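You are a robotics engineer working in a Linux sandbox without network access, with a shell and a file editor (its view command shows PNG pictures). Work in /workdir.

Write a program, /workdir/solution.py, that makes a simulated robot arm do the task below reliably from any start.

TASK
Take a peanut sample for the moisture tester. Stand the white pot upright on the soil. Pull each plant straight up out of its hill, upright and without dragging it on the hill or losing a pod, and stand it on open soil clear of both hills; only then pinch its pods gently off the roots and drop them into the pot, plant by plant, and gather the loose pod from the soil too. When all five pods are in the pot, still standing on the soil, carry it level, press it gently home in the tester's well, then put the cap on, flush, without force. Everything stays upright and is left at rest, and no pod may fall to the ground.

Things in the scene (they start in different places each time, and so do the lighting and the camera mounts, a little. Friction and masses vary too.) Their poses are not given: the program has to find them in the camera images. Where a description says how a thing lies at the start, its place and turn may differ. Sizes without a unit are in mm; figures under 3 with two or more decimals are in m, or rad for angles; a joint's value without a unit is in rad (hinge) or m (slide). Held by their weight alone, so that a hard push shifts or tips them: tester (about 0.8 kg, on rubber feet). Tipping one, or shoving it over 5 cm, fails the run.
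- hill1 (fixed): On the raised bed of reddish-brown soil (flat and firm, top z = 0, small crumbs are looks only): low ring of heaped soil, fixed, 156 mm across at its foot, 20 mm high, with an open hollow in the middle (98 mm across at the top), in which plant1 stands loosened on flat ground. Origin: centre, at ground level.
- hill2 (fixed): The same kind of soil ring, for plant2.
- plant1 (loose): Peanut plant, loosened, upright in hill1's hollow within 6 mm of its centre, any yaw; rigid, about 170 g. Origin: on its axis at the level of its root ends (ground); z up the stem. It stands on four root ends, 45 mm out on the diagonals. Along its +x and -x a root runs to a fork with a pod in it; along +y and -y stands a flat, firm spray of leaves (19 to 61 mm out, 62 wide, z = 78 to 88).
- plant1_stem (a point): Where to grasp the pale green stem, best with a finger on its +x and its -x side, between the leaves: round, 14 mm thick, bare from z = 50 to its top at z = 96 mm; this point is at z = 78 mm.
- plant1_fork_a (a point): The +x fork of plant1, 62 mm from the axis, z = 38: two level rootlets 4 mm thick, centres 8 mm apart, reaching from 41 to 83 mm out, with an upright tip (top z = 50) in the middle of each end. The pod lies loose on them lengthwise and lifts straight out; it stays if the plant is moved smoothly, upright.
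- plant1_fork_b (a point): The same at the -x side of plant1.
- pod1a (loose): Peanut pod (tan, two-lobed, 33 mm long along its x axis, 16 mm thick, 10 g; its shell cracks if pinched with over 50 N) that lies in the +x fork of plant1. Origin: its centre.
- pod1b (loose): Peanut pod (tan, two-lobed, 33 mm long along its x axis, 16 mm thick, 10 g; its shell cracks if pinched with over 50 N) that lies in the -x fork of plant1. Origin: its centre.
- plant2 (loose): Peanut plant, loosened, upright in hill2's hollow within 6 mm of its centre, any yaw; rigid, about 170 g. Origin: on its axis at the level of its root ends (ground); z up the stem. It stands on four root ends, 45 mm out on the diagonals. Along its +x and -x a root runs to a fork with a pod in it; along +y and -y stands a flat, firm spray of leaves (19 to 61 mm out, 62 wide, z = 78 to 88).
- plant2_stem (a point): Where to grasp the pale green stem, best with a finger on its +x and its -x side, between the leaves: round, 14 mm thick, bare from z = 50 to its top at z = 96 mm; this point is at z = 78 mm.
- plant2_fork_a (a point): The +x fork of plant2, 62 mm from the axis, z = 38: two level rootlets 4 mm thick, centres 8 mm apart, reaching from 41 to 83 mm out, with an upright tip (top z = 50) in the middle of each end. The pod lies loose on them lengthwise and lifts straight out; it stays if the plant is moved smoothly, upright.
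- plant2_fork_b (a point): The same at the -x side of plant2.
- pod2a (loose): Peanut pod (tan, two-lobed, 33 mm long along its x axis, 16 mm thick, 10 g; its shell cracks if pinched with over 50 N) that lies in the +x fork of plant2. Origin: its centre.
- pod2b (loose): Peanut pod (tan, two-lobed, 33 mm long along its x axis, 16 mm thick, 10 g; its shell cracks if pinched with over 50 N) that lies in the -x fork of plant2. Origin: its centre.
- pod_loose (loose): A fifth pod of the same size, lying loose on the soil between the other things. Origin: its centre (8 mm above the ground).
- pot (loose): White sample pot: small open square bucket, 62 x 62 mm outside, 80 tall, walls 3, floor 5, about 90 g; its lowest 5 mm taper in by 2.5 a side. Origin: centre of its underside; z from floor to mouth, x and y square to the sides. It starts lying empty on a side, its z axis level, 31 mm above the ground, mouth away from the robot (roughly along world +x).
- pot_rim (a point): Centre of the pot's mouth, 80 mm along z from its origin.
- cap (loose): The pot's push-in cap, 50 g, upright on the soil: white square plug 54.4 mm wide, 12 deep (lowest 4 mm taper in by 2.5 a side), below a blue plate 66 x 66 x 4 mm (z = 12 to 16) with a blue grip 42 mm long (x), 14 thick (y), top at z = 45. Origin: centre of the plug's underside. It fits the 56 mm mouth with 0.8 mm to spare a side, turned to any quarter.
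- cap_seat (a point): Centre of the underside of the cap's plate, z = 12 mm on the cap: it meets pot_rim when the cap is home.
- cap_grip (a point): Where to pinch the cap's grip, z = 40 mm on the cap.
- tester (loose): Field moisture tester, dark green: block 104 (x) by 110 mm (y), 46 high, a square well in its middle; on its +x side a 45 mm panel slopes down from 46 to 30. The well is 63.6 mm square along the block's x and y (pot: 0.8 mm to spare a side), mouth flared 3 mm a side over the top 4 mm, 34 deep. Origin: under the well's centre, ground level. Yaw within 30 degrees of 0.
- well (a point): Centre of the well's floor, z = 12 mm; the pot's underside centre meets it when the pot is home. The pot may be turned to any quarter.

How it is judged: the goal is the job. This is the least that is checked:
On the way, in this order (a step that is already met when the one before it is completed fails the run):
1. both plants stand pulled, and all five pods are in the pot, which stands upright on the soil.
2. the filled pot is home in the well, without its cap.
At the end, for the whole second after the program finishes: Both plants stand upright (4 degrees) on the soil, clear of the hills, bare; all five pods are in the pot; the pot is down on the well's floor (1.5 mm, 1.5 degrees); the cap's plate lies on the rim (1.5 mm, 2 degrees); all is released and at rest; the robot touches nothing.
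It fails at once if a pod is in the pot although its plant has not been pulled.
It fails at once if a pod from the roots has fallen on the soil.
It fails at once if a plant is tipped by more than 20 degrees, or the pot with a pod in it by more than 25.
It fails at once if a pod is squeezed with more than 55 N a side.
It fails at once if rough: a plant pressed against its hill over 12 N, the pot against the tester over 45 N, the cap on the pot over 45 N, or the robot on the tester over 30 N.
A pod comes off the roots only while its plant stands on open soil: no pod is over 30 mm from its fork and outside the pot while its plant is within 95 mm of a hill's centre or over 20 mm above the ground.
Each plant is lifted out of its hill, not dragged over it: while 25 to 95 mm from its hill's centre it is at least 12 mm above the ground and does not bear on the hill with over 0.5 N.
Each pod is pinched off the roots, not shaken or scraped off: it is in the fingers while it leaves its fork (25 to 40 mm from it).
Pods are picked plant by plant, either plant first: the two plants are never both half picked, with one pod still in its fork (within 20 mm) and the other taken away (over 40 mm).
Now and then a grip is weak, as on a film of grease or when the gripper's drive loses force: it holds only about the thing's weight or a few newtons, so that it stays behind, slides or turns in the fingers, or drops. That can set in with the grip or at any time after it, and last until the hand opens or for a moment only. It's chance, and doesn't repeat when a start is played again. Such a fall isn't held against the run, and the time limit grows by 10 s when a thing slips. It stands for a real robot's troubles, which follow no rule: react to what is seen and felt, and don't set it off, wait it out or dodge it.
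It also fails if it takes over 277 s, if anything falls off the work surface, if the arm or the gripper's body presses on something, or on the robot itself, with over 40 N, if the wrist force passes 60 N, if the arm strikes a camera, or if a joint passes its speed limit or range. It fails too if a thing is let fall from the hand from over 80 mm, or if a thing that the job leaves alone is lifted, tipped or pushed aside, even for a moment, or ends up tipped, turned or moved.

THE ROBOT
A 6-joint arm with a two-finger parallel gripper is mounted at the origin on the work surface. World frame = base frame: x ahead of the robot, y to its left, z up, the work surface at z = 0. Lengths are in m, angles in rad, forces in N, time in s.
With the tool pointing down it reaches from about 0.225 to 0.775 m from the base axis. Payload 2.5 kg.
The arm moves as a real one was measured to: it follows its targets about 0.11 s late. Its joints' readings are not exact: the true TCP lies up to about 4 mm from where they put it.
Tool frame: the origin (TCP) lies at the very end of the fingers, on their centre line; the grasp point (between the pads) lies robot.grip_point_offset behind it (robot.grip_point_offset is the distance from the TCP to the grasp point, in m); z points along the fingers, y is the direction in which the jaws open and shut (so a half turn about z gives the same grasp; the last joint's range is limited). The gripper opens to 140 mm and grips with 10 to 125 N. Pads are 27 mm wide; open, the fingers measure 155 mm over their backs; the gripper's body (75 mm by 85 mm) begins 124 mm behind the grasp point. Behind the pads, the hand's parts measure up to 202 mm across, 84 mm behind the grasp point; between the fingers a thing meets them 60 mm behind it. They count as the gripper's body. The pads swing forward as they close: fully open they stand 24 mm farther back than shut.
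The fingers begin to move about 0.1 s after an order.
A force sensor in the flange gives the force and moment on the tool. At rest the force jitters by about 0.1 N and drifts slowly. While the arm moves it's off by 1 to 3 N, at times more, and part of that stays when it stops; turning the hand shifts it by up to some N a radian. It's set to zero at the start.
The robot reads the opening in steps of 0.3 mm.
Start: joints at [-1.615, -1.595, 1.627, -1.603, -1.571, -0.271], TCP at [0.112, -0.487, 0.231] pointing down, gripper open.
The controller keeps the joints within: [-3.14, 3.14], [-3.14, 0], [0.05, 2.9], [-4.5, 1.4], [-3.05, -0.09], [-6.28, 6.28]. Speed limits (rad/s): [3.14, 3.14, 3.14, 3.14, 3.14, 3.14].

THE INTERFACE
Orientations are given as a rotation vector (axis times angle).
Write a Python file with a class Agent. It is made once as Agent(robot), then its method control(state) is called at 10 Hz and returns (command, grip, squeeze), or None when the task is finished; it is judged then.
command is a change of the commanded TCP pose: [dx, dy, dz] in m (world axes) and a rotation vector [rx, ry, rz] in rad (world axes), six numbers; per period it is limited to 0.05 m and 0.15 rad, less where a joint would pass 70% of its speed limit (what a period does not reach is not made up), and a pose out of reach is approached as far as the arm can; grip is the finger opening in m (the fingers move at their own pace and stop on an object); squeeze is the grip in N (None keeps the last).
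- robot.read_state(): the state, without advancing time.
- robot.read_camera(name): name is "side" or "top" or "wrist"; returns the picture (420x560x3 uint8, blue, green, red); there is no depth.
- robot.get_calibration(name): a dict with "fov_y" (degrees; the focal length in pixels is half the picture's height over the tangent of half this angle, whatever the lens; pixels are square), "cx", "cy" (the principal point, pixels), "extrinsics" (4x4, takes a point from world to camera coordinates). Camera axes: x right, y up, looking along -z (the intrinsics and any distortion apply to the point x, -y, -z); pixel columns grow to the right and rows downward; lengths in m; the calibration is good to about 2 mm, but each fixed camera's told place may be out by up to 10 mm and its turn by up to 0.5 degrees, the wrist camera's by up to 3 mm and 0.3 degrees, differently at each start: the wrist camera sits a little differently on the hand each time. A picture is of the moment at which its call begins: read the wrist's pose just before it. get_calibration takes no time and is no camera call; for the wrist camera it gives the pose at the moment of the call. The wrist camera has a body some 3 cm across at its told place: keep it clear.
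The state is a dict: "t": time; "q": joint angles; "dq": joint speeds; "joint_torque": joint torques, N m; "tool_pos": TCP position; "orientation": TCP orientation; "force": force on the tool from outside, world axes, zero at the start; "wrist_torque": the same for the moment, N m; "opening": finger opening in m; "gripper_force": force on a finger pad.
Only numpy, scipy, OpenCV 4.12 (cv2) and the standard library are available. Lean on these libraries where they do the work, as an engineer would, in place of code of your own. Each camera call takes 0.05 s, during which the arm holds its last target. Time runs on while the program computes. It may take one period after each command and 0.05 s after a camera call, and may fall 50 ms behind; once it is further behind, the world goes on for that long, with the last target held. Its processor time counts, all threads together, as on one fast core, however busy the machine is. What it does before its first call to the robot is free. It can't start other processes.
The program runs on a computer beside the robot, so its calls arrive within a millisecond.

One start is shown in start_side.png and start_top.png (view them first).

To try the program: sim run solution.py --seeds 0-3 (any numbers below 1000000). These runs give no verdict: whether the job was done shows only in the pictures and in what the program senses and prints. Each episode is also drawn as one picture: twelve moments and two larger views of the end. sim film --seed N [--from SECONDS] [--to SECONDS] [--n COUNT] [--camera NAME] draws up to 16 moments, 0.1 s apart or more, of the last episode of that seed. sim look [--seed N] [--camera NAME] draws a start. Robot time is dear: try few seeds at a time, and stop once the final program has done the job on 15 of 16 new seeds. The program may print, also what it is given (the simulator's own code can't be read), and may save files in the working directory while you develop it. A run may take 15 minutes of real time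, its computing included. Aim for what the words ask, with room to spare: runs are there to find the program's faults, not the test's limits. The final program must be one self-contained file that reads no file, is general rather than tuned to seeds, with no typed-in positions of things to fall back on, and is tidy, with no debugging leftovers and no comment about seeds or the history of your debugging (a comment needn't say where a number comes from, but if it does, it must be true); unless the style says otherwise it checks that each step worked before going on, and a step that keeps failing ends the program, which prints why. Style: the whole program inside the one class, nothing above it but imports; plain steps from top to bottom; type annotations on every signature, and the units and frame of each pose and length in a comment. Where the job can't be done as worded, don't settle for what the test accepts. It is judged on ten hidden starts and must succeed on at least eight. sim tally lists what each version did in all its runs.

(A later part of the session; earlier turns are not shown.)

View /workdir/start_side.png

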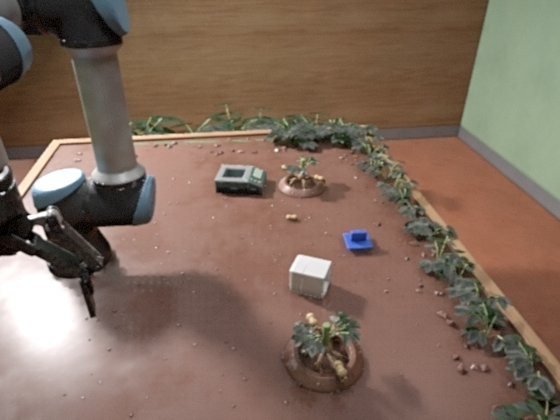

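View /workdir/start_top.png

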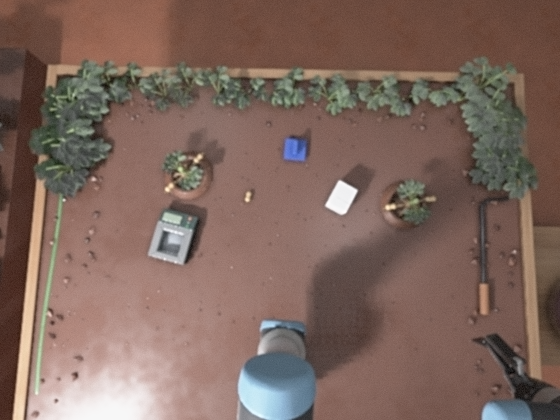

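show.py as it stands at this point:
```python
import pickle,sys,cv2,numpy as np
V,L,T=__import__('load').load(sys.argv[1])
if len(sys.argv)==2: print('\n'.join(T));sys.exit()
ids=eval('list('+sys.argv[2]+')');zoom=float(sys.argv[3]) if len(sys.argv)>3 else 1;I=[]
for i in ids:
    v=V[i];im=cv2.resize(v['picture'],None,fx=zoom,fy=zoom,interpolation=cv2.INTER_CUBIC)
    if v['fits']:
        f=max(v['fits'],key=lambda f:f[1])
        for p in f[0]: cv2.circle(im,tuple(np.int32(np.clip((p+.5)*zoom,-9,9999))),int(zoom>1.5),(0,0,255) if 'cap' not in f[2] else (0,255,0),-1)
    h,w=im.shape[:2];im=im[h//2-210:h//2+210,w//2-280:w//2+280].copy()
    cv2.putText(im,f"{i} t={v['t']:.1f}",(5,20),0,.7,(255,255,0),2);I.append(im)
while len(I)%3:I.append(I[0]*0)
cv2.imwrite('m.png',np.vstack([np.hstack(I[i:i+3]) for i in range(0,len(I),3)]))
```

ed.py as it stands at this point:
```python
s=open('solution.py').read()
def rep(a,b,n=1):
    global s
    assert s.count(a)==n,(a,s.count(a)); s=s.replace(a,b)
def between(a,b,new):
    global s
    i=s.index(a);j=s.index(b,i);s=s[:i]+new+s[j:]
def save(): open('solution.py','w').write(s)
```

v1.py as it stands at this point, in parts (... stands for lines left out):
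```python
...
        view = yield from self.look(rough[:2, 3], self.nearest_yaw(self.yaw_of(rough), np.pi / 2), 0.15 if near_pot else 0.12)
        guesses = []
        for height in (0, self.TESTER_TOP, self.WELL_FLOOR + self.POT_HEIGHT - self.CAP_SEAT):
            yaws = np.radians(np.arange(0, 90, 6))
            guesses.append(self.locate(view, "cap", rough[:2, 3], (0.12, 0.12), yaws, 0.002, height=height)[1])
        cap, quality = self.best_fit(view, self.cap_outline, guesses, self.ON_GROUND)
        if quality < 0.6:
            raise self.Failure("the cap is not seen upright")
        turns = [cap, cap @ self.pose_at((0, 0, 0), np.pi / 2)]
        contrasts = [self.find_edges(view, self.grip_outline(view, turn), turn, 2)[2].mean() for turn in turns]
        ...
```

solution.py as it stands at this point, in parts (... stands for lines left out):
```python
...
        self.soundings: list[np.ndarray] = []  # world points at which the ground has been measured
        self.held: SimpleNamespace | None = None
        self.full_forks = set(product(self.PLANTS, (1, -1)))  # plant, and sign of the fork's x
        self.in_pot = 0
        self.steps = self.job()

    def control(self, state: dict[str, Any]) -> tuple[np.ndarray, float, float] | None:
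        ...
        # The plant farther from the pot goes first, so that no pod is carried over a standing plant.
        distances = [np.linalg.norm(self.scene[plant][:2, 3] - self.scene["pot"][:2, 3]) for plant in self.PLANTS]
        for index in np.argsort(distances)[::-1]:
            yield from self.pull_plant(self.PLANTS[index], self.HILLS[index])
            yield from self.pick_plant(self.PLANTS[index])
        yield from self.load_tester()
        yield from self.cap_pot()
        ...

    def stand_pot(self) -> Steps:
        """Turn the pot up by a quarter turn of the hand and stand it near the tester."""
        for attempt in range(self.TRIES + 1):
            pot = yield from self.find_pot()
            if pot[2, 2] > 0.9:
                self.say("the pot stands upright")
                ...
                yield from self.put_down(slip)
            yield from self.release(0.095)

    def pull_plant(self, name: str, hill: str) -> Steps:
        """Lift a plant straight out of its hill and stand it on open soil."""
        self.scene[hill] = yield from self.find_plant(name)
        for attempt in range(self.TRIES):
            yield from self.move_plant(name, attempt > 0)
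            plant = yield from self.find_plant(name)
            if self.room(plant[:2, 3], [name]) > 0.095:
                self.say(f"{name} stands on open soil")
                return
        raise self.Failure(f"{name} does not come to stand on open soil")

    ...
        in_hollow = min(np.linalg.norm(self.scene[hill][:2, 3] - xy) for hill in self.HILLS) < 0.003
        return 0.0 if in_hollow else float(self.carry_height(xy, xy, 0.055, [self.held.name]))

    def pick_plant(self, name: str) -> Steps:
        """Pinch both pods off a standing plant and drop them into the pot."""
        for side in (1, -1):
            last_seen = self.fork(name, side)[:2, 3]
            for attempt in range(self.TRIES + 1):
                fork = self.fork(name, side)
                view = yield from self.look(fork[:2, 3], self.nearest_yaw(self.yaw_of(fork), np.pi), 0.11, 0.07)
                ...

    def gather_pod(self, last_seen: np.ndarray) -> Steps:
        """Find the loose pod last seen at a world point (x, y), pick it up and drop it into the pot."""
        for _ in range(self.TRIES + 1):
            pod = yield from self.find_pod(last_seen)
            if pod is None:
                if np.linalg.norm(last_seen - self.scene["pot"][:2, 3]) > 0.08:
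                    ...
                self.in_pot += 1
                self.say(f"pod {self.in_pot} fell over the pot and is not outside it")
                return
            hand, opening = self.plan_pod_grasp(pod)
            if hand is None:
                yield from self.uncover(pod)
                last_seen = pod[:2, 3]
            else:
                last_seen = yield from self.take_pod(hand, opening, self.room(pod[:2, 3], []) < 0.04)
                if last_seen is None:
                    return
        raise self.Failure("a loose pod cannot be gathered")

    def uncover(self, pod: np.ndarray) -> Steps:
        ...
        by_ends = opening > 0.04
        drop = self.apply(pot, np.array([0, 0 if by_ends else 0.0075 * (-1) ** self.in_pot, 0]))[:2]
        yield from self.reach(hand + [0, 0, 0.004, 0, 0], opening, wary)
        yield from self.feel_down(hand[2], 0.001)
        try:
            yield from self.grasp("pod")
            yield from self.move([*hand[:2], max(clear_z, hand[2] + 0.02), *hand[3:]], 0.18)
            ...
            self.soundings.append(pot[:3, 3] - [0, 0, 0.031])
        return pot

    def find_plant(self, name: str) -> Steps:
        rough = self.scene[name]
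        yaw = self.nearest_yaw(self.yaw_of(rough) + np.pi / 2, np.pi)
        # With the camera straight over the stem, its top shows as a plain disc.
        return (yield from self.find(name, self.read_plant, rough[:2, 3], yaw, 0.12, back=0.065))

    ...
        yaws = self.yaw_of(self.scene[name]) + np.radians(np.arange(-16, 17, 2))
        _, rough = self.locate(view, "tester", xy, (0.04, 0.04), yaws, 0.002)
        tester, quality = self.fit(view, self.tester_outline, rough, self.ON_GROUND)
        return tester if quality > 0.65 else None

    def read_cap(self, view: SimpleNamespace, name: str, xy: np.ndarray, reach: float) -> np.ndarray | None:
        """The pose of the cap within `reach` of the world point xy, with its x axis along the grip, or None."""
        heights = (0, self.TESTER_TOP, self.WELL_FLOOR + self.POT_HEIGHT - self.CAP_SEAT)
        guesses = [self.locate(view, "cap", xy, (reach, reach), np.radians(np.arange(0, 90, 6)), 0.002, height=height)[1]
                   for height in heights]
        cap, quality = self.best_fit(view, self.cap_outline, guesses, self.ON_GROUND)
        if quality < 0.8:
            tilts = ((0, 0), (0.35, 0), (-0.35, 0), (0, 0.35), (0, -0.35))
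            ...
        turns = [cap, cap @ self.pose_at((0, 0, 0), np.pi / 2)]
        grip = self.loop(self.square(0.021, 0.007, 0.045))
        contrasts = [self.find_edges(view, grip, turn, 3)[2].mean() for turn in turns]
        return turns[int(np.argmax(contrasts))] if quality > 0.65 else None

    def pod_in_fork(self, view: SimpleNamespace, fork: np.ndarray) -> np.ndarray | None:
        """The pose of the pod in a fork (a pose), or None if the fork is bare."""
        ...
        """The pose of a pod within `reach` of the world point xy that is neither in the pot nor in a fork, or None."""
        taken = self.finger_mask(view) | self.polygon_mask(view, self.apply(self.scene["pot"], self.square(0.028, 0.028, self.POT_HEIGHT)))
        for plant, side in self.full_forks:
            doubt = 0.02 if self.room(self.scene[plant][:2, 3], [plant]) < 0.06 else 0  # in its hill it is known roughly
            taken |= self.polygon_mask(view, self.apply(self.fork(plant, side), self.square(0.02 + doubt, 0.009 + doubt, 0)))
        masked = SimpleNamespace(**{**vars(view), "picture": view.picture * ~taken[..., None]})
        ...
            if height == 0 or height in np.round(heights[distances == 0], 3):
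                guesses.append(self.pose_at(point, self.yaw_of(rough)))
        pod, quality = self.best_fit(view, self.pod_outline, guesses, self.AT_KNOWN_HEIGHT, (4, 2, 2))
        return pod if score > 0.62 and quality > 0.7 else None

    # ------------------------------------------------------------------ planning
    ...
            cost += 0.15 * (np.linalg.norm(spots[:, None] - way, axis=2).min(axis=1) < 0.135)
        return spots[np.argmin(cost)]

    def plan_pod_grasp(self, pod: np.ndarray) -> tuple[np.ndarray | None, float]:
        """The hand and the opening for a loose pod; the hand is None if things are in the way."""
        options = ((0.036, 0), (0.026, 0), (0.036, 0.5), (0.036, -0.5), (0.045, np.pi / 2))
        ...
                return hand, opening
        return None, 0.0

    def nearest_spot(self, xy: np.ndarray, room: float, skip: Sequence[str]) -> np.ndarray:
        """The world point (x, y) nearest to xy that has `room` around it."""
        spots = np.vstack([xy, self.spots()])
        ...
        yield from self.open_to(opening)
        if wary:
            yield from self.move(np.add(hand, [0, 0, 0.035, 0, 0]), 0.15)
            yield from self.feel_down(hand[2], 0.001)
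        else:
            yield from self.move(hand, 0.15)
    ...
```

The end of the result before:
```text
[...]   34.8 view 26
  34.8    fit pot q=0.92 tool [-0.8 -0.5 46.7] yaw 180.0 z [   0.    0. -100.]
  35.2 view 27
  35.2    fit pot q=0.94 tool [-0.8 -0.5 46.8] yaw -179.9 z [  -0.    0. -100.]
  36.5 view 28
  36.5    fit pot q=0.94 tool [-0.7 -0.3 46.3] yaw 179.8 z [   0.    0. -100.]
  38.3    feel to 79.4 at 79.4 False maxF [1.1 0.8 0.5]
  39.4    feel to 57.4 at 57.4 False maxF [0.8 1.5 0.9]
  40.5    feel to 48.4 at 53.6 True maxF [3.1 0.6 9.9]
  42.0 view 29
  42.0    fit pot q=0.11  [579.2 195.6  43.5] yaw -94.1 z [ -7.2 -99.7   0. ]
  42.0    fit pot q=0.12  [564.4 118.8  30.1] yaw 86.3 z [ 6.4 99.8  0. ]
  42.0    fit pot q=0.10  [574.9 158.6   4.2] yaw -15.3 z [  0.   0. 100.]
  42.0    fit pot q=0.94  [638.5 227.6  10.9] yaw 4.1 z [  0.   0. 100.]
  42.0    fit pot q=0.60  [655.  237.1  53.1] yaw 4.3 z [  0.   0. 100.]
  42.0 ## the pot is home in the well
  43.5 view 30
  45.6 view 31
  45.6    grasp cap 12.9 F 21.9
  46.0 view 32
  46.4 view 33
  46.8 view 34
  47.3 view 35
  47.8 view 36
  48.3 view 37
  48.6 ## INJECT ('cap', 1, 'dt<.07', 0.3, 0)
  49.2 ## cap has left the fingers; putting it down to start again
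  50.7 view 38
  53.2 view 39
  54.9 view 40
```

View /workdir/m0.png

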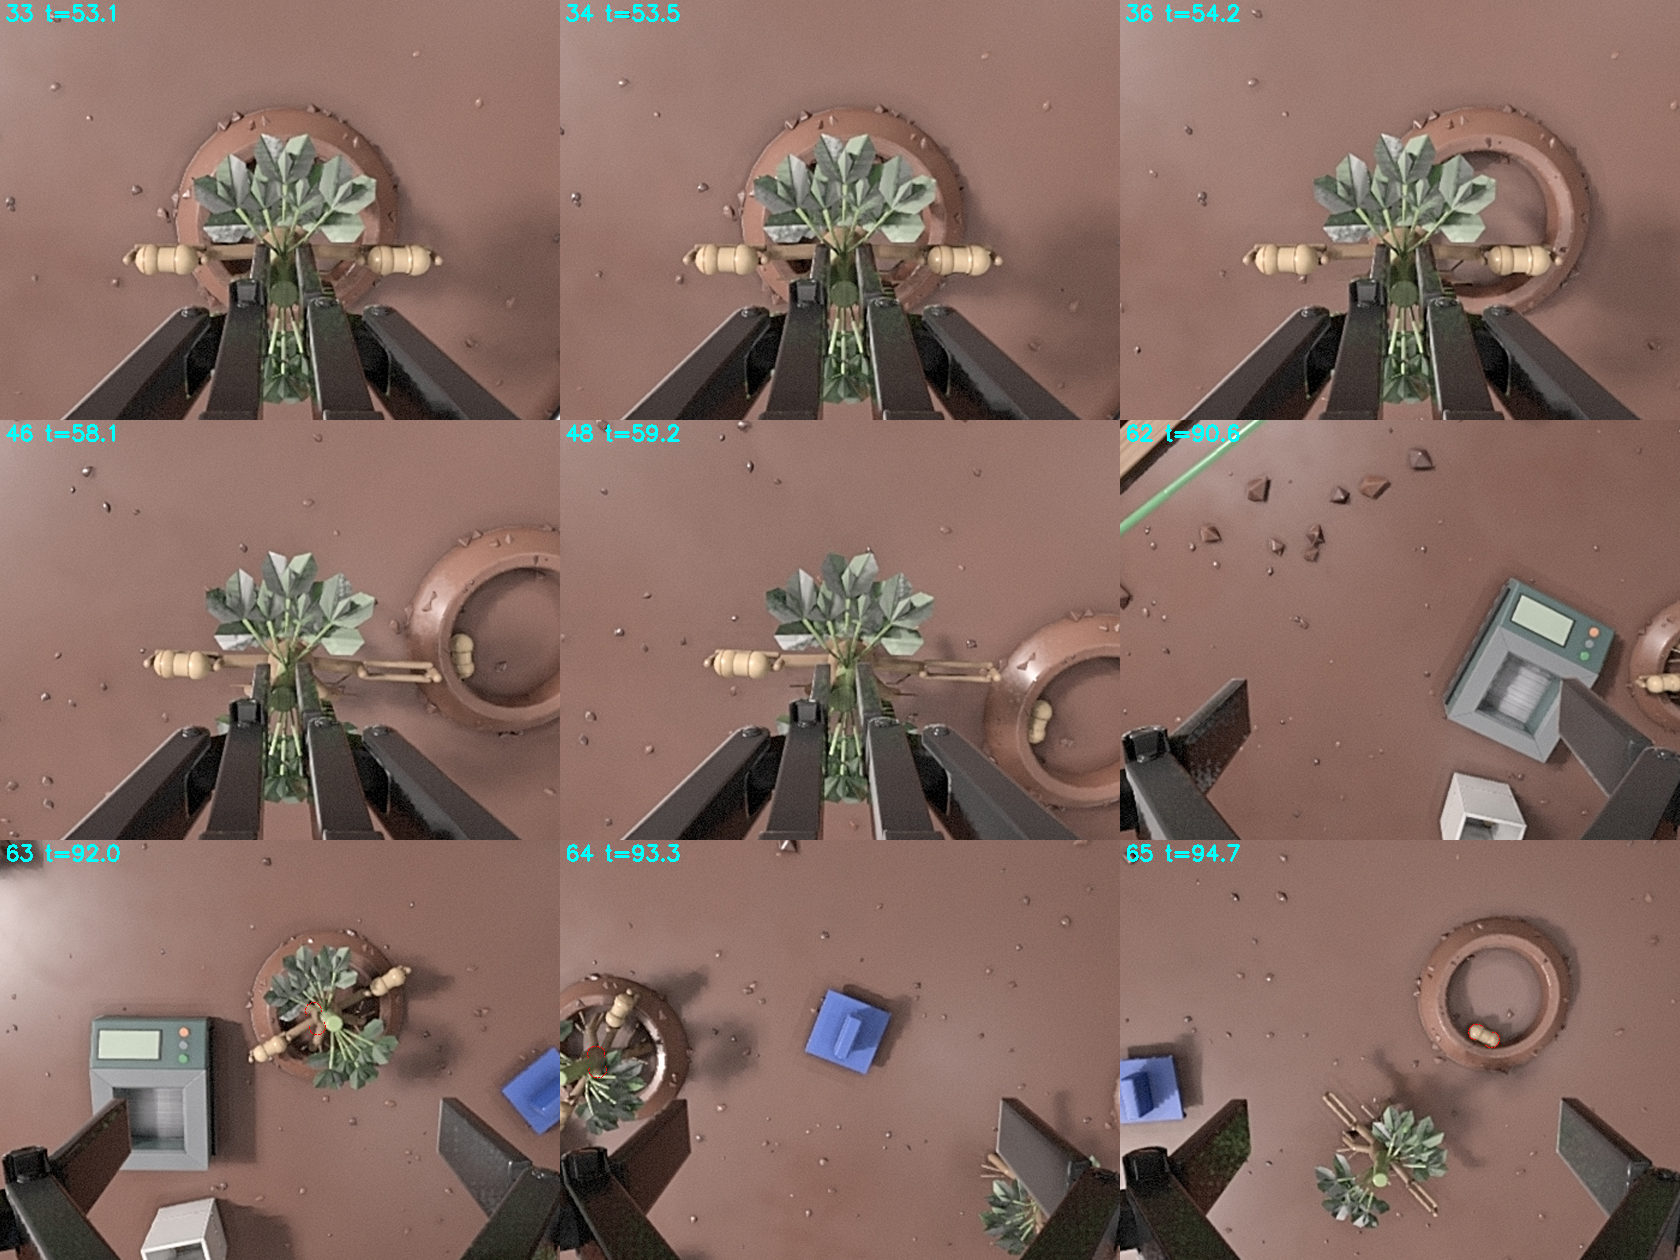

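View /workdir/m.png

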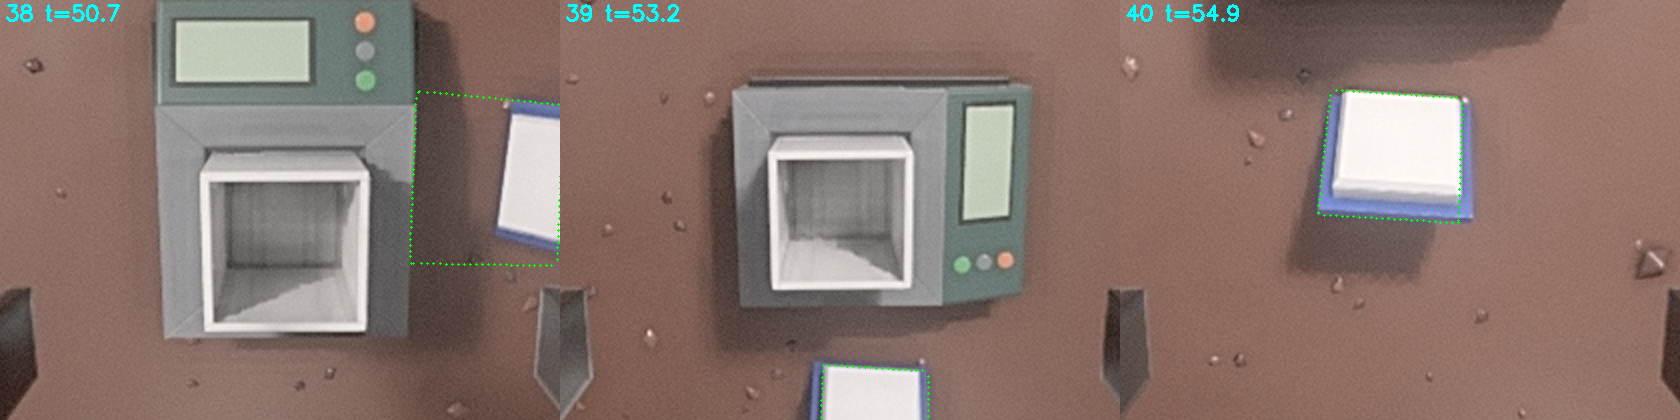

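```bash
cd /workdir; python3 show.py 14 | grep "locate cap"; python3 show.py 15 | grep -E "(locate|fit) cap" | grep -v tool | head -30; python3 - <<'E'
from ed import *
rep("return pod if score > 0.62 and quality > 0.7 else None","return pod if (score > 0.62 and quality > 0.7) or (score > 0.76 and quality > 0.4) else None")
rep('''        guesses = [self.locate(view, "cap", xy, (reach, reach), np.radians(np.arange(0, 90, 6)), 0.002, height=height)[1]
                   for height in heights]
''','''        yaws = np.radians(np.arange(0, 90, 6))
        scores, guesses = zip(*(self.locate(view, "cap", xy, (reach, reach), yaws, 0.002, height=height) for height in heights))
        if max(scores) < 0.65:  # too little blue: it is elsewhere, or overturned
            return None
''')
rep("if quality > 0.65 else None\n\n    def pod_in_fork","if quality > 0.65 and cap[2, 2] > 0.8 else None\n\n    def pod_in_fork")
rep('''        for _ in range(self.TRIES + 1):
            pod = yield from self.find_pod(last_seen)''','''        for attempt in range(self.TRIES + 1):
            pod = yield from self.find_pod(last_seen)''')
rep('''            hand, opening = self.plan_pod_grasp(pod)
            if hand is None:
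                yield from self.uncover(pod)
                last_seen = pod[:2, 3]
            else:
                last_seen = yield from self.take_pod(hand, opening, self.room(pod[:2, 3], []) < 0.04)
                if last_seen is None:
                    return
''','''            grasps, cramped = self.plan_pod_grasps(pod), self.room(pod[:2, 3], []) < 0.04
            if grasps:
                # Where it is cramped, a grasp that has failed is not tried again.
                last_seen = yield from self.take_pod(*grasps[attempt * cramped % len(grasps)], cramped)
                if last_seen is None:
                    return
            else:
                yield from self.uncover(pod)
                last_seen = pod[:2, 3]
''')
between("    def plan_pod_grasp(","    def nearest_spot",'''    def plan_pod_grasps(self, pod: np.ndarray) -> list[tuple[np.ndarray, float]]:
        """The hands, each with its opening, that can get at a loose pod; the best first."""
        ways = ((0.036, 0), (0.026, 0), (0.036, 0.5), (0.036, -0.5), (0.042, np.pi / 2))  # opening, turn from its length
        for skip in ((), self.HILLS):  # as a last resort the fingers may come down on a hill's slope
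            grasps = []
            for aside, (opening, turn) in product((0, 0.011, -0.011), ways):
                yaw = self.nearest_yaw(self.yaw_of(pod) + turn, np.pi)
                hand = np.r_[pod[:2, 3] + aside * np.array([np.cos(yaw), np.sin(yaw)]), pod[2, 3] - 0.005, yaw, 0]
                if self.hand_fits([hand + [0, 0, rise, 0, 0] for rise in (0.002, 0.015, 0.03)], opening, skip, 0.0):
                    grasps.append((hand, opening))
            if grasps:
                break
        return grasps

''')
rep('''        yield from self.feel_down(hand[2], 0.001)
        try:
''','''        if (yield from self.feel_down(hand[2], 0.001)):
            yield from self.move(self.hand + [0, 0, 0.002, 0, 0])  # the pads swing forward as they close
        try:
''')
rep('''            yield from self.feel_down(hand[2], 0.001)
        else:''','''            if (yield from self.feel_down(hand[2], 0.001)):
                yield from self.move(self.hand + [0, 0, 0.004, 0, 0])
        else:''')
rep('''            yield from self.pull_plant(self.PLANTS[index], self.HILLS[index])
''','''            yield from self.pull_plant(self.PLANTS[index])
''')
rep('''name: str, hill: str) -> Steps:
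        """Lift a plant straight out of its hill and stand it on open soil."""
        self.scene[hill] =''','''name: str) -> Steps:
        """Lift a plant straight out of its hill and stand it on open soil, unless that has been done."""
        if name in self.pulled:
            return
        self.scene[name.replace("plant", "hill")] =''')
rep('''                self.say(f"{name} stands on open soil")
''','''                self.pulled.add(name)
                self.say(f"{name} stands on open soil")
''')
rep("        self.in_pot = 0\n","        self.pulled: set[str] = set()\n        self.in_pot = 0\n")
rep('''        else:
            yield from self.find_plant(name)
            yield from self.move_plant(name, False''','''        elif name not in self.pulled:
            yield from self.pull_plant(name)
        else:
            yield from self.find_plant(name)
            yield from self.move_plant(name, False''')
rep("doubt = 0.02 if self.room(self.scene[plant][:2, 3], [plant]) < 0.06 else 0  # in its hill it is known roughly","doubt = 0 if plant in self.pulled else 0.02  # in its hill it is known only roughly")
save()
E
cat solution.py
```

```text
   0.0    locate cap 0.71 [644.  -9.   0.] -70
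  43.5    locate cap 0.89 [646.  -21.   -3.5] 18
  43.5    locate cap 0.78 [656.  -13.   42.4] 12
  43.5    locate cap 0.60 [660.   -7.   76.4] 12
  50.7    locate cap 0.00 [662.5 211.6  -4.5] 36
  50.7    locate cap 0.01 [694.5 157.6  41.7] 48
  50.7    locate cap 0.02 [674.5 157.6  75.8] 78
  53.2    locate cap 0.14 [662.5  87.6  -3.8] -0
  53.2    locate cap 0.22 [660.5 115.6  42.1] -0
  53.2    locate cap 0.18 [656.5 131.6  76. ] 6
  54.9    locate cap 0.16 [662.8  94.1  -3.8] 6
  54.9    locate cap 0.20 [660.8  96.1  42.2] 6
  54.9    locate cap 0.16 [662.8 112.1  76.1] 84
   0.0    locate cap 0.74 [659.  87.   0.] -30
  44.3    locate cap 0.91 [657.  83.  -3.] 60
  44.3    locate cap 0.78 [663.  93.  43.] 60
  44.3    locate cap 0.60 [671.  95.  77.] 54
  44.3    fit cap q=0.97  [657.1  82.4  -3.2] yaw 57.8 z [  0.   0. 100.]
  44.3    fit cap q=0.96  [657.1  82.4  -3.1] yaw 57.8 z [  0.   0. 100.]
  44.3    fit cap q=0.69  [662.3  84.8  28.9] yaw 57.8 z [  0.   0. 100.]
  56.9    locate cap 0.50 [ 543.7 -403.2   -4.2] 30
  56.9    locate cap 0.55 [ 555.7 -395.2   41.8] 18
  56.9    locate cap 0.91 [ 549.7 -387.2   75.8] 30
  56.9    fit cap q=0.56  [ 546.8 -400.6    7.5] yaw 27.5 z [  0.   0. 100.]
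  56.9    fit cap q=0.88  [ 549.4 -387.3   76.2] yaw 27.2 z [  0.   0. 100.]
  56.9    fit cap q=0.95  [ 549.4 -387.3   75.8] yaw 27.3 z [  0.   0. 100.]
from collections import deque
from collections.abc import Callable, Generator, Iterable, Sequence
from itertools import product
from types import SimpleNamespace
from typing import Any

import cv2
import numpy as np
from scipy.optimize import least_squares
from scipy.spatial.transform import Rotation


class Agent:
    """Takes a peanut sample: stands the pot, pulls and picks both plants, loads and caps the tester.

    Lengths are in m, angles in rad, forces in N and times in s, unless a comment says pixels.
    A "pose" is a 4x4 matrix from a thing's own frame to the world frame (the base frame).
    A "hand" is the TCP as [x, y, z, yaw, pitch] in the world frame. At pitch 0 the fingers point
    down and the camera lies towards yaw; a positive pitch leans the wrist over towards yaw.
    The steps are generators that yield one command per control period.
    """

    Steps = Generator[tuple[np.ndarray, float, float], None, Any]
    Outline = Callable[[SimpleNamespace, np.ndarray], np.ndarray]

    PERIOD = 0.1  # s
    TRIES = 4
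    OPEN = 0.14  # finger opening
    FIRM, LIGHT = 20.0, 10.0  # squeeze
    CLEAR_Z = 0.108  # height above the soil at which the fingertips clear a plant
    STEM_Z = 0.06  # height of the fingertips on a gripped plant, plant frame
    WRIST_LENGTH = 0.345  # from the TCP back to the wrist's centre
    FORK = np.array([0.062, 0.0, 0.047])  # centre of the pod in the +x fork, plant frame
    HILL_TOP, WELL_FLOOR, TESTER_TOP, POT_HEIGHT, CAP_SEAT = 0.02, 0.012, 0.046, 0.08, 0.012  # each in its own frame
    WIDTHS = {"pot": 0.062, "cap": 0.014, "plant": 0.014, "pod": 0.014}  # finger opening on each thing
    PLANTS, HILLS = ("plant1", "plant2"), ("hill1", "hill2")

    # Obstacles as upright prisms in their own frame: x, y, half x, half y, rounding, hollow radius, height.
    SHAPES = {
        "hill": [(0, 0, 0, 0, 0.078, 0.046, 0.02)],
        "plant": [(0, 0, 0.031, 0.061, 0, 0, 0.096), (0, 0, 0.083, 0.007, 0, 0, 0.055)],
        "tester": [(0.0225, 0, 0.0745, 0.055, 0, 0, 0.046)],
        "pot": [(0, 0, 0.031, 0.031, 0, 0, 0.08)],
        "cap": [(0, 0, 0.033, 0.033, 0, 0, 0.045)],
        "pod": [(0, 0, 0.0085, 0, 0.008, 0, 0.016)],
    }
    # Looks from above: colour, world height, and patches (x, y, half x, half y) in the thing's frame.
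    LOOKS = {
        "plant": [("green", 0.083, [(0, 0.04, 0.037, 0.016), (0, -0.04, 0.037, 0.016), (0, 0, 0.012, 0.068)]),
                  ("tan", 0.045, [(0.062, 0, 0.019, 0.007), (-0.062, 0, 0.019, 0.007), (0, 0, 0.06, 0.004)])],
        "stem": [("pale green", 0.096, [(0, 0, 0.006, 0.006)])],
        "tester": [("grey", 0.046, [(0.0225, 0, 0.0745, 0.055)]),
                   ("green", 0.038, [(0.0745, 0, 0.0225, 0.055)])],
        "lying pot": [("white", 0.062, [(0, 0, 0.04, 0.031)])],
        "pot": [("grey", 0.08, [(0, 0, 0.031, 0.031)]),
                ("white", 0.08, [(0.0295, 0, 0.002, 0.031), (-0.0295, 0, 0.002, 0.031),
                                 (0, 0.0295, 0.031, 0.002), (0, -0.0295, 0.031, 0.002)])],
        "cap": [("blue", 0.016, [(0, 0, 0.033, 0.033)])],
        "pod": [("tan", 0.008, [(0, 0, 0.016, 0.007)])],
    }
    # How far a fit may move a thing: along x, y, z and about x, y, z; zero fixes that freedom.
    ON_GROUND = (0.01, 0.01, 0.004, 0, 0, 0.1)
    AT_KNOWN_HEIGHT = (0.01, 0.01, 0, 0, 0, 0.2)
    IN_FINGERS = (0.004, 0.001, 0.002, 0, 0, 0.01)

    class Slip(Exception):
        """The held thing has moved in the fingers or left them."""

    class Failure(Exception):
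        """The job cannot go on."""

    def __init__(self, robot: Any) -> None:
        self.robot = robot
        self.state: dict[str, Any] = {}
        self.hand = np.zeros(5)  # the hand last aimed at
        self.sent = np.eye(4)  # the TCP pose that the controller is heading for
        self.grip, self.squeeze = self.OPEN, self.FIRM
        self.forces: deque[np.ndarray] = deque(maxlen=5)  # the latest force readings, world axes
        self.mount = np.eye(4)  # correction of the wrist camera's told place, tool frame
        self.scene: dict[str, np.ndarray] = {}  # pose of each thing, by name
        self.soundings: list[np.ndarray] = []  # world points at which the ground has been measured
        self.held: SimpleNamespace | None = None
        self.full_forks = set(product(self.PLANTS, (1, -1)))  # plant, and sign of the fork's x
        self.pulled: set[str] = set()
        self.in_pot = 0
        self.steps = self.job()

    def control(self, state: dict[str, Any]) -> tuple[np.ndarray, float, float] | None:
        self.state = state
        try:
            return next(self.steps, None)
        except self.Failure as failure:
            self.say(f"stopped: {failure}")
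            return None

    def say(self, text: str) -> None:
        print(f"{self.state['t']:6.1f} s  {text}")

    # ------------------------------------------------------------------ the job

    def job(self) -> Steps:
        self.sent = self.tool_pose(self.state)
        self.hand = np.r_[self.sent[:3, 3], np.arctan2(self.sent[1, 0], self.sent[0, 0]), 0.0]
        self.survey()
        yield from self.calibrate_camera()
        yield from self.stand_pot()
        yield from self.gather_pod(self.scene.pop("pod")[:2, 3])
        # The plant farther from the pot goes first, so that no pod is carried over a standing plant.
        distances = [np.linalg.norm(self.scene[plant][:2, 3] - self.scene["pot"][:2, 3]) for plant in self.PLANTS]
        for index in np.argsort(distances)[::-1]:
            yield from self.pull_plant(self.PLANTS[index])
            yield from self.pick_plant(self.PLANTS[index])
        yield from self.load_tester()
        yield from self.cap_pot()
        self.say("done: five pods in the capped pot, home in the tester")

    def survey(self) -> None:
        """Find everything roughly in the top camera's picture."""
        view = self.view("top")
        half_turn, tester_turn = np.radians(np.arange(-90, 90, 10)), np.radians(np.arange(-35, 36, 5))
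        for name, look, yaws in (("plant1", "plant", half_turn), ("plant2", "plant", half_turn),
                                 ("tester", "tester", tester_turn), ("cap", "cap", half_turn[:9]),
                                 ("pot", "lying pot", half_turn[4:15]), ("pod", "pod", half_turn)):
            score, pose = self.locate(view, look, (0.47, 0), (0.29, 0.57), yaws, 0.003, list(self.scene))
            if score < 0.2:
                raise self.Failure(f"the top camera does not show the {look}")
            self.scene[name] = pose
        self.scene["hill1"], self.scene["hill2"] = self.scene["plant1"], self.scene["plant2"]

    def calibrate_camera(self) -> Steps:
        """Correct the wrist camera's told place from where it sees the fingertips."""
        shifts = []
        for opening in (self.OPEN, 0.12, 0.1):
            yield from self.open_to(opening)
            view = self.view("wrist")
            tips, quality = self.fit(view, self.fingertip_outline, view.tool, (0.003,) * 3 + (0,) * 3, (8, 4, 2))
            if quality > 0.6:
                shifts.append((np.linalg.inv(view.tool) @ tips)[:3, 3])
        if not shifts:
            raise self.Failure("the wrist camera does not show the fingertips")
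        self.mount = self.pose_at(np.median(shifts, axis=0))

    def stand_pot(self) -> Steps:
        """Turn the pot up by a quarter turn of the hand and stand it near the tester."""
        for attempt in range(self.TRIES + 1):
            pot = yield from self.find_pot()
            if pot[2, 2] > 0.9:
                self.say("the pot stands upright")
                return
            if attempt == self.TRIES:
                raise self.Failure("the pot does not come to stand upright")
            start, end, lift = self.plan_pot_turn(pot)
            yield from self.reach(start, 0.085, False)
            try:
                yield from self.grasp("pot", pot, 7)
                yield from self.move(start + [0, 0, lift, 0, 0], 0.12, watch_every=20)
                yield from self.move(end + [0, 0, lift, 0, 0], 0.3, 1.1, watch_every=8)
                if (yield from self.set_down(end[2])):
                    self.soundings = [np.r_[end[:2], self.ground(end[:2]) + self.hand[2] - end[2]]]
            except self.Slip as slip:
                yield from self.put_down(slip)
            yield from self.release(0.095)

    def pull_plant(self, name: str) -> Steps:
        """Lift a plant straight out of its hill and stand it on open soil, unless that has been done."""
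        if name in self.pulled:
            return
        self.scene[name.replace("plant", "hill")] = yield from self.find_plant(name)
        for attempt in range(self.TRIES):
            yield from self.move_plant(name, attempt > 0)
            plant = yield from self.find_plant(name)
            if self.room(plant[:2, 3], [name]) > 0.095:
                self.pulled.add(name)
                self.say(f"{name} stands on open soil")
                return
        raise self.Failure(f"{name} does not come to stand on open soil")

    def move_plant(self, name: str, wary: bool, highest: float = 0.12) -> Steps:
        """Carry a plant by its stem to the best free place, at most `highest` above the soil.

        After a bad slip it is left where it comes to rest.
        """
        plant, spot = self.scene[name], self.plan_plant_spot(name, highest)
        yaw = self.nearest_yaw(self.yaw_of(plant) + np.pi / 2, np.pi, self.hand[3])
        yield from self.reach([*plant[:2, 3], plant[2, 3] + self.STEM_Z, yaw, 0], 0.068, wary)
        doubtful, regrips = False, 0
        for _ in range(2 * self.TRIES):
            try:
                if self.held is None:
                    yield from self.grasp(name, plant)
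                xy, yaw = self.held_pose()[:2, 3], self.yaw_of(self.held_pose())
                height = min(self.carry_height(xy, spot, 0.088, [name]) + 0.012, highest)
                yield from self.carry(self.standing(xy, yaw, height), 0.03 if doubtful else 0.06, 2 if doubtful else 3)
                doubtful, self.squeeze = False, self.FIRM
                if np.linalg.norm(spot - xy) > 0.02:
                    # It travels along the jaws' axis: should it slide down onto the hill, the pads keep it upright.
                    yaw = self.nearest_yaw(self.bearing(xy, spot), np.pi, yaw)
                    yield from self.carry(self.standing(xy, yaw, height), 0.06, 6)
                yield from self.carry(self.standing(spot, yaw, height), 0.12, 3)
                # Its forks end up across the way to the pot, so that no pod has to pass over the leaves.
                yaw = self.nearest_yaw(self.bearing(spot, self.scene["pot"][:2, 3]) + np.pi / 2, np.pi, yaw)
                yield from self.carry(self.standing(spot, yaw, 0.008), 0.06, 6)
                yield from self.set_down(self.hand_for(self.standing(spot, yaw))[2])
                break
            except self.Slip as slip:
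                self.say(str(slip))
                held, self.held.guarded = self.held, False
                yield from self.settle()
                slide = self.plant_slide()
                aloft = self.held_pose()[2, 3] - self.ground(self.hand[:2]) > self.plant_support() + 0.003
                if doubtful or not aloft or slide > 0.01 or not self.grip_is_firm():
                    height, slide = yield from self.lower_plant(slide)
                    if height < 0.005 or slide > 0.028 or self.state["opening"] < 0.008:
                        break
                    # It rests on the hill: the jaws open only a crack, so that it cannot tip, and close lightly.
                    regrips += 1
                    self.squeeze = held.squeeze = self.LIGHT
                    yield from self.open_to(self.state["opening"] + 0.001 + 0.001 * regrips)
                    yield from self.open_to(0.0)
                    slide = self.plant_slide()
                held.slide, held.guarded, doubtful = slide, True, True  # the next lift will tell whether it holds
        else:
            raise self.Failure(f"{name} keeps slipping")
        yield from self.release(0.048)

    def lower_plant(self, slide: float) -> Steps:
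        """Lower a plant that has slid in the fingers until it rests; returns its height above the soil and its slide."""
        xy, rest, support = self.hand[:2], self.held.rest, self.plant_support()
        while True:
            height = self.held_pose()[2, 3] - self.ground(xy)
            pressing = self.state["force"][2] - rest[2] > 4
            if pressing or height < 0.002 or slide < -0.002 or self.state["opening"] < 0.008:
                return height, slide
            if height > support + 0.006:
                yield from self.move(self.hand - [0, 0, height - support - 0.004, 0, 0], 0.05)
                yield from self.wait(2)
            elif (yield from self.feel_down(self.hand[2] - 0.003, 0.0005, rest, 4.0)):
                return height, slide
            slide = self.plant_slide()

    def plant_support(self) -> float:
        """The greatest height above the soil at which the held plant's roots could meet something below them."""
        xy = self.hand[:2]
        in_hollow = min(np.linalg.norm(self.scene[hill][:2, 3] - xy) for hill in self.HILLS) < 0.003
        return 0.0 if in_hollow else float(self.carry_height(xy, xy, 0.055, [self.held.name]))

    def pick_plant(self, name: str) -> Steps:
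        """Pinch both pods off a standing plant and drop them into the pot."""
        for side in (1, -1):
            last_seen = self.fork(name, side)[:2, 3]
< truncated lines 277-997 >
...np.r_[hand[:3] - distance * self.pose_of(hand)[:3, 2], hand[3:]]

    # ------------------------------------------------------------------ seeing

    def view(self, camera: str) -> SimpleNamespace:
        """A picture with its geometry; `eye` takes world points to camera axes x right, y down, z ahead."""
        state, told = self.robot.read_state(), self.robot.get_calibration(camera)
        picture = self.robot.read_camera(camera)
        tool, eye = self.tool_pose(state), np.diag([1.0, -1, -1, 1]) @ told["extrinsics"]
        if camera == "wrist":
            eye = eye @ tool @ self.mount @ np.linalg.inv(tool)
        return SimpleNamespace(picture=picture, eye=eye, tool=tool, opening=state["opening"],
                               ycc=cv2.cvtColor(picture, cv2.COLOR_BGR2YCrCb).astype(np.float32),
                               focal=len(picture) / 2 / np.tan(np.radians(told["fov_y"]) / 2),
                               centre=np.array([told["cx"], told["cy"]]))

    def project(self, view: SimpleNamespace, points: np.ndarray) -> np.ndarray:
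        """Pixels (column, row) of world points."""
        local = self.apply(view.eye, points)
        return view.centre + view.focal * local[..., :2] / local[..., 2:]

    def brightness(self, view: SimpleNamespace, points: np.ndarray) -> np.ndarray:
        """The picture's brightness (0 to 255) at world points."""
        return cv2.remap(view.ycc, self.project(view, points)[None].astype(np.float32), None, cv2.INTER_LINEAR)[0, :, 0]

    def colour(self, view: SimpleNamespace, name: str) -> np.ndarray:
        """How well each pixel has the named colour, from 0 to 1."""
        light, red, yellow = cv2.split(cv2.cvtColor(view.picture.astype(np.float32) / 255, cv2.COLOR_BGR2Lab))
        leafy = yellow - red - np.median((yellow - red)[::8, ::8])
        ramps = {"blue": [(-yellow, 10, 20)], "tan": [(leafy, 5, 11), (red, -4, 0)],
                 "green": [(leafy, 3, 8), (-red, -4, 2)], "pale green": [(leafy, 10, 60)], "grey": [(-red, -8, -3)],
                 "white": [(-red, -9, -4), (light, 50, 80)]}[name]
        return np.prod([np.clip((value - low) / (high - low), 0, 1) for value, low, high in ramps], axis=0)

    @staticmethod
    def leafiness(view: SimpleNamespace) -> np.ndarray:
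        """An 8-bit picture in which leaves and pods stand out from the soil, whatever the shading."""
        _, red, yellow = cv2.split(cv2.cvtColor(view.picture.astype(np.float32) / 255, cv2.COLOR_BGR2Lab))
        return np.clip(6 * cv2.GaussianBlur(yellow - red, (0, 0), 1) + 60, 0, 255).astype(np.uint8)

    def locate(self, view: SimpleNamespace, look: str, centre: Sequence[float], reach: Sequence[float], yaws: np.ndarray,
               cell: float, avoid: Sequence[str] = (), height: float = 0.0) -> tuple[float, np.ndarray]:
        """Match a look within `reach` (x, y) of a world point, on maps of `cell` size, off the things in `avoid`.

        Returns the score (1 is perfect) and the upright pose, `height` above the soil.
        """
        rim = 0.01
        size = max(np.hypot(abs(x) + a, abs(y) + b) for *_, patches in self.LOOKS[look] for x, y, a, b in patches)
        pad = int((size + rim) / cell) + 1
        axes = [middle + cell * np.arange(-int(half / cell) - pad, int(half / cell) + pad + 1) for middle, half in zip(centre, reach)]
        grid = np.stack(np.meshgrid(*axes, indexing="ij"), axis=-1)
        own = cell * np.stack(np.mgrid[-pad:pad + 1, -pad:pad + 1], axis=-1)
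        scores = 0.0
        for colour, z, patches in self.LOOKS[look]:
            points = np.dstack([grid, np.full(grid.shape[:2], z + height + self.ground(centre))])
            seen = cv2.remap(self.colour(view, colour), self.project(view, points).astype(np.float32), None, cv2.INTER_LINEAR)
            matches = []
            for yaw in yaws:
                local = own @ self.pose_at((0, 0, 0), yaw)[:2, :2]
                outside = np.min([(np.abs(local - [x, y]) - [a, b]).max(axis=-1) for x, y, a, b in patches], axis=0)
                inner, ring = outside < 0, (outside >= 0) & (outside < rim)
                template = (inner / inner.sum() - ring / ring.sum()).astype(np.float32)
                matches.append(cv2.matchTemplate(seen, template, cv2.TM_CCORR))
            scores = scores + np.array(matches) / len(self.LOOKS[look])
        places = grid[pad:-pad, pad:-pad]
        if avoid:
            scores[:, self.room(places, [name for name in self.scene if name not in avoid]) < 0.7 * size] = -1
        turn, row, column = np.unravel_index(np.argmax(scores), scores.shape)
        return float(scores[turn, row, column]), self.standing(places[row, column], yaws[turn], height)

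    def find_edges(self, view: SimpleNamespace, outline: np.ndarray, pose: np.ndarray,
                   span: float) -> tuple[np.ndarray, np.ndarray, np.ndarray]:
        """The strongest edge within `span` pixels across each outline point: its pixel, normal and contrast."""
        pixels = self.project(view, self.apply(pose, outline[:, :3]))
        along = self.project(view, self.apply(pose, outline[:, :3] + 0.001 * outline[:, 3:])) - pixels
        along /= np.linalg.norm(along, axis=1, keepdims=True)
        normals = along[:, ::-1] * [1, -1]
        offsets = np.arange(-span - 1, span + 1.1, 0.5)
        lines = pixels[:, None] + offsets[:, None] * normals[:, None]
        profiles = np.mean([cv2.remap(view.ycc, (lines + shift * along[:, None]).astype(np.float32), None, cv2.INTER_CUBIC)
                            for shift in (-1, 0, 1)], axis=0)
        slopes = np.linalg.norm((profiles[:, 2:] - profiles[:, :-2]) * [1, 3, 3], axis=2)
        best = (slopes * (1 - 0.3 * (offsets[1:-1] / span) ** 2))[:, 1:-1].argmax(axis=1) + 1
        before, peak, after = (slopes[np.arange(len(best)), best + shift] for shift in (-1, 0, 1))
        fraction = np.clip((before - after) / (2 * np.minimum(before - 2 * peak + after, -1e-6)), -0.5, 0.5)
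        return pixels + (offsets[best + 1] + 0.5 * fraction)[:, None] * normals, normals, peak

    def fit(self, view: SimpleNamespace, outline: Outline, pose: np.ndarray, freedom: Sequence[float],
            spans: Sequence[float] = (7, 3, 2), axes: np.ndarray | None = None) -> tuple[np.ndarray, float]:
        """Move a pose until its outline lies on the picture's edges; returns it and the share that does.

        `freedom` counts along and about `axes` (a pose; default: world axes at the thing's origin).
        """
        axes = self.pose_at(pose[:3, 3]) if axes is None else axes
        in_axes, free = np.linalg.inv(axes) @ pose, np.flatnonzero(freedom)
        hidden = self.finger_mask(view) if outline != self.fingertip_outline else np.zeros(view.picture.shape[:2], bool)

        def moved(amounts: np.ndarray) -> np.ndarray:
            change, matrix = np.zeros(6), np.eye(4)
            change[free] = amounts * np.take(freedom, free)
            matrix[:3, :3], matrix[:3, 3] = cv2.Rodrigues(change[3:])[0], change[:3]
            return axes @ matrix @ in_axes

        def misses(amounts: np.ndarray) -> np.ndarray:
            across = ((self.project(view, self.apply(moved(amounts), points[:, :3])) - edges) * normals).sum(axis=1)
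            return np.r_[across * (contrast > 7), 0.3 * amounts]

        amounts = np.zeros(len(free))
        for span in spans:
            points = outline(view, moved(amounts))
            columns, rows = np.round(self.project(view, self.apply(moved(amounts), points[:, :3]))).astype(int).T
            points = points[~np.pad(hidden, 1, constant_values=True)[np.clip(rows + 1, 0, 421), np.clip(columns + 1, 0, 561)]]
            if len(points) < 10:
                return pose, 0.0
            edges, normals, contrast = self.find_edges(view, points, moved(amounts), span)
            amounts = least_squares(misses, amounts, loss="soft_l1" if span > 2 else "cauchy", f_scale=0.4, max_nfev=10).x
        return moved(amounts), float(np.mean((np.abs(misses(amounts)[:len(points)]) < 0.7) & (contrast > 7)))

    def best_fit(self, view: SimpleNamespace, outline: Outline, guesses: Sequence[np.ndarray], freedom: Sequence[float],
                 spans: Sequence[float] = (7, 3, 2)) -> tuple[np.ndarray, float]:
        """The best of the fits that start from several poses."""
        fits = [self.fit(view, outline, guess, freedom, spans) for guess in guesses]
        return fits[int(np.argmax([quality for _, quality in fits]))]

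    def polygon_mask(self, view: SimpleNamespace, corners: np.ndarray) -> np.ndarray:
        """The pixels covered by the convex body with these world corners, and a little around them."""
        mask, hull = np.zeros(view.picture.shape[:2], np.uint8), cv2.convexHull(np.int32(self.project(view, corners)))
        cv2.fillConvexPoly(mask, hull, 1)
        return cv2.polylines(mask, [hull], True, 1, 6) > 0

    def finger_mask(self, view: SimpleNamespace) -> np.ndarray:
        """The pixels that the fingers may cover."""
        half, tip = view.opening / 2, self.tip_z(view.opening)
        # Cross-sections (half x, inner y, outer y, z) of a pad and of its links, tool frame.
        pad = [(0.0135, half, half + 0.0075, tip), (0.0135, half, half + 0.0075, tip - 0.065)]
        links = [(0.019, half, half + 0.033, tip - 0.068), (0.019, 0.004, 0.066, -0.15)]
        bodies = [np.array([(x, side * y, z) for a, *ys, z in part for x in (-a, a) for y in ys])
                  for side, part in product((-1, 1), (pad, links))]
        return np.any([self.polygon_mask(view, self.apply(view.tool, corners)) for corners in bodies], axis=0)

    # ------------------------------------------------------------------ outlines
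    # An outline is an array of points with their directions (x, y, z, dx, dy, dz) in the thing's frame.

    def fingertip_outline(self, view: SimpleNamespace, pose: np.ndarray) -> np.ndarray:
        half, z = view.opening / 2, self.tip_z(view.opening)
        return np.vstack([self.line(np.array([0.0135, side * half, z]), np.array([x, side * y, z]), 8)
                          for side in (-1, 1) for x, y in ((0.0135, half + 0.0075), (-0.0135, half))])

    def pot_outline(self, view: SimpleNamespace, pose: np.ndarray) -> np.ndarray:
        corners = [self.square(0.0285, 0.0285, 0), self.square(0.031, 0.031, 0.005), self.square(0.031, 0.031, self.POT_HEIGHT)]
        outline = self.silhouette(view, pose, np.vstack(corners))
        points, tester = self.apply(pose, outline[:, :3]), self.scene["tester"]
        in_well = np.linalg.norm(pose[:2, 3] - tester[:2, 3]) < 0.015
        return outline[points[:, 2] > tester[2, 3] + self.TESTER_TOP] if in_well and pose[2, 3] < 0.03 else outline

    def cap_outline(self, view: SimpleNamespace, pose: np.ndarray) -> np.ndarray:
        return self.silhouette(view, pose, np.vstack([self.square(0.033, 0.033, z) for z in (self.CAP_SEAT, 0.016)]))

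    def tester_outline(self, view: SimpleNamespace, pose: np.ndarray) -> np.ndarray:
        return self.loop(self.square(0.052, 0.055, self.TESTER_TOP))

    def pod_outline(self, view: SimpleNamespace, pose: np.ndarray) -> np.ndarray:
        """The rims of both lobes as the camera sees them."""
        sight = np.linalg.inv(view.eye @ pose)[:3, 3]
        across = np.cross(sight, [1, 0, 0])
        outward = np.cross(across, sight)
        across, outward = across / np.linalg.norm(across), outward / np.linalg.norm(outward)
        return np.vstack([self.arc(np.array([end * 0.0085, 0, 0]), end * outward, across, 0.008, range(-110, 111, 10))
                          for end in (-1, 1)])

    def stem_outline(self, view: SimpleNamespace, pose: np.ndarray) -> np.ndarray:
        return self.arc(np.array([0, 0, 0.096]), np.eye(3)[0], np.eye(3)[1], 0.007, range(0, 360, 10))

    def silhouette(self, view: SimpleNamespace, pose: np.ndarray, corners: np.ndarray) -> np.ndarray:
        """The outline of the convex body with these corners, as the camera sees it."""
        pixels = self.project(view, self.apply(pose, corners)).astype(np.float32)
        hull = cv2.convexHull(pixels, returnPoints=False)[:, 0]
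        return np.vstack([self.line(corners[start], corners[end], max(int(np.linalg.norm(pixels[end] - pixels[start]) / 3), 2))
                          for start, end in zip(hull, np.roll(hull, 1))])

    def loop(self, corners: np.ndarray) -> np.ndarray:
        return np.vstack([self.line(start, end, 24) for start, end in zip(corners, np.roll(corners, 1, axis=0))])

    @staticmethod
    def line(start: np.ndarray, end: np.ndarray, count: int) -> np.ndarray:
        direction = (end - start) / np.linalg.norm(end - start)
        return np.hstack([np.linspace(start, end, count + 2)[1:-1], np.tile(direction, (count, 1))])

    @staticmethod
    def arc(centre: np.ndarray, first: np.ndarray, second: np.ndarray, radius: float, degrees: Iterable[float]) -> np.ndarray:
        """Points of a circle, at angles counted from the unit vector `first` towards `second`."""
        angles = np.radians(list(degrees))[:, None]
        return np.hstack([centre + radius * (np.cos(angles) * first + np.sin(angles) * second),
                          np.cos(angles) * second - np.sin(angles) * first])

    @staticmethod
    def square(half_x: float, half_y: float, z: float) -> np.ndarray:
        return np.array([(half_x, half_y, z), (-half_x, half_y, z), (-half_x, -half_y, z), (half_x, -half_y, z)])

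    # ------------------------------------------------------------------ geometry

    @staticmethod
    def tip_z(opening: float) -> float:
        """Tool z of the fingertips: they swing back on 0.1 m links, by 0.024 when fully open."""
        return float(0.1 * (np.sqrt(1 - (opening / 0.2 - 0.049) ** 2) - 0.9988))

    @staticmethod
    def pose_at(position: Sequence[float], yaw: float = 0.0, pitch: float = 0.0, roll: float = 0.0) -> np.ndarray:
        pose = np.eye(4)
        pose[:3, :3], pose[:3, 3] = Rotation.from_euler("ZYX", [yaw, pitch, roll]).as_matrix(), position
        return pose

    def pose_of(self, hand: np.ndarray) -> np.ndarray:
        return self.pose_at(hand[:3], hand[3], hand[4], np.pi)

    @staticmethod
    def tool_pose(state: dict[str, Any]) -> np.ndarray:
        pose = np.eye(4)
        pose[:3, :3], pose[:3, 3] = Rotation.from_rotvec(state["orientation"]).as_matrix(), state["tool_pos"]
        return pose

    @staticmethod
    def yaw_of(pose: np.ndarray) -> float:
        """The heading of a pose's x axis, read from its y axis so that it holds for any pitch."""
        return float(np.arctan2(-pose[0, 1], pose[1, 1]))

    @staticmethod
    def bearing(start: np.ndarray, end: np.ndarray) -> float:
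        """The heading from one world point (x, y) to another."""
        return float(np.arctan2(end[1] - start[1], end[0] - start[0]))

    @staticmethod
    def apply(pose: np.ndarray, points: np.ndarray) -> np.ndarray:
        return points @ pose[:3, :3].T + pose[:3, 3]
```

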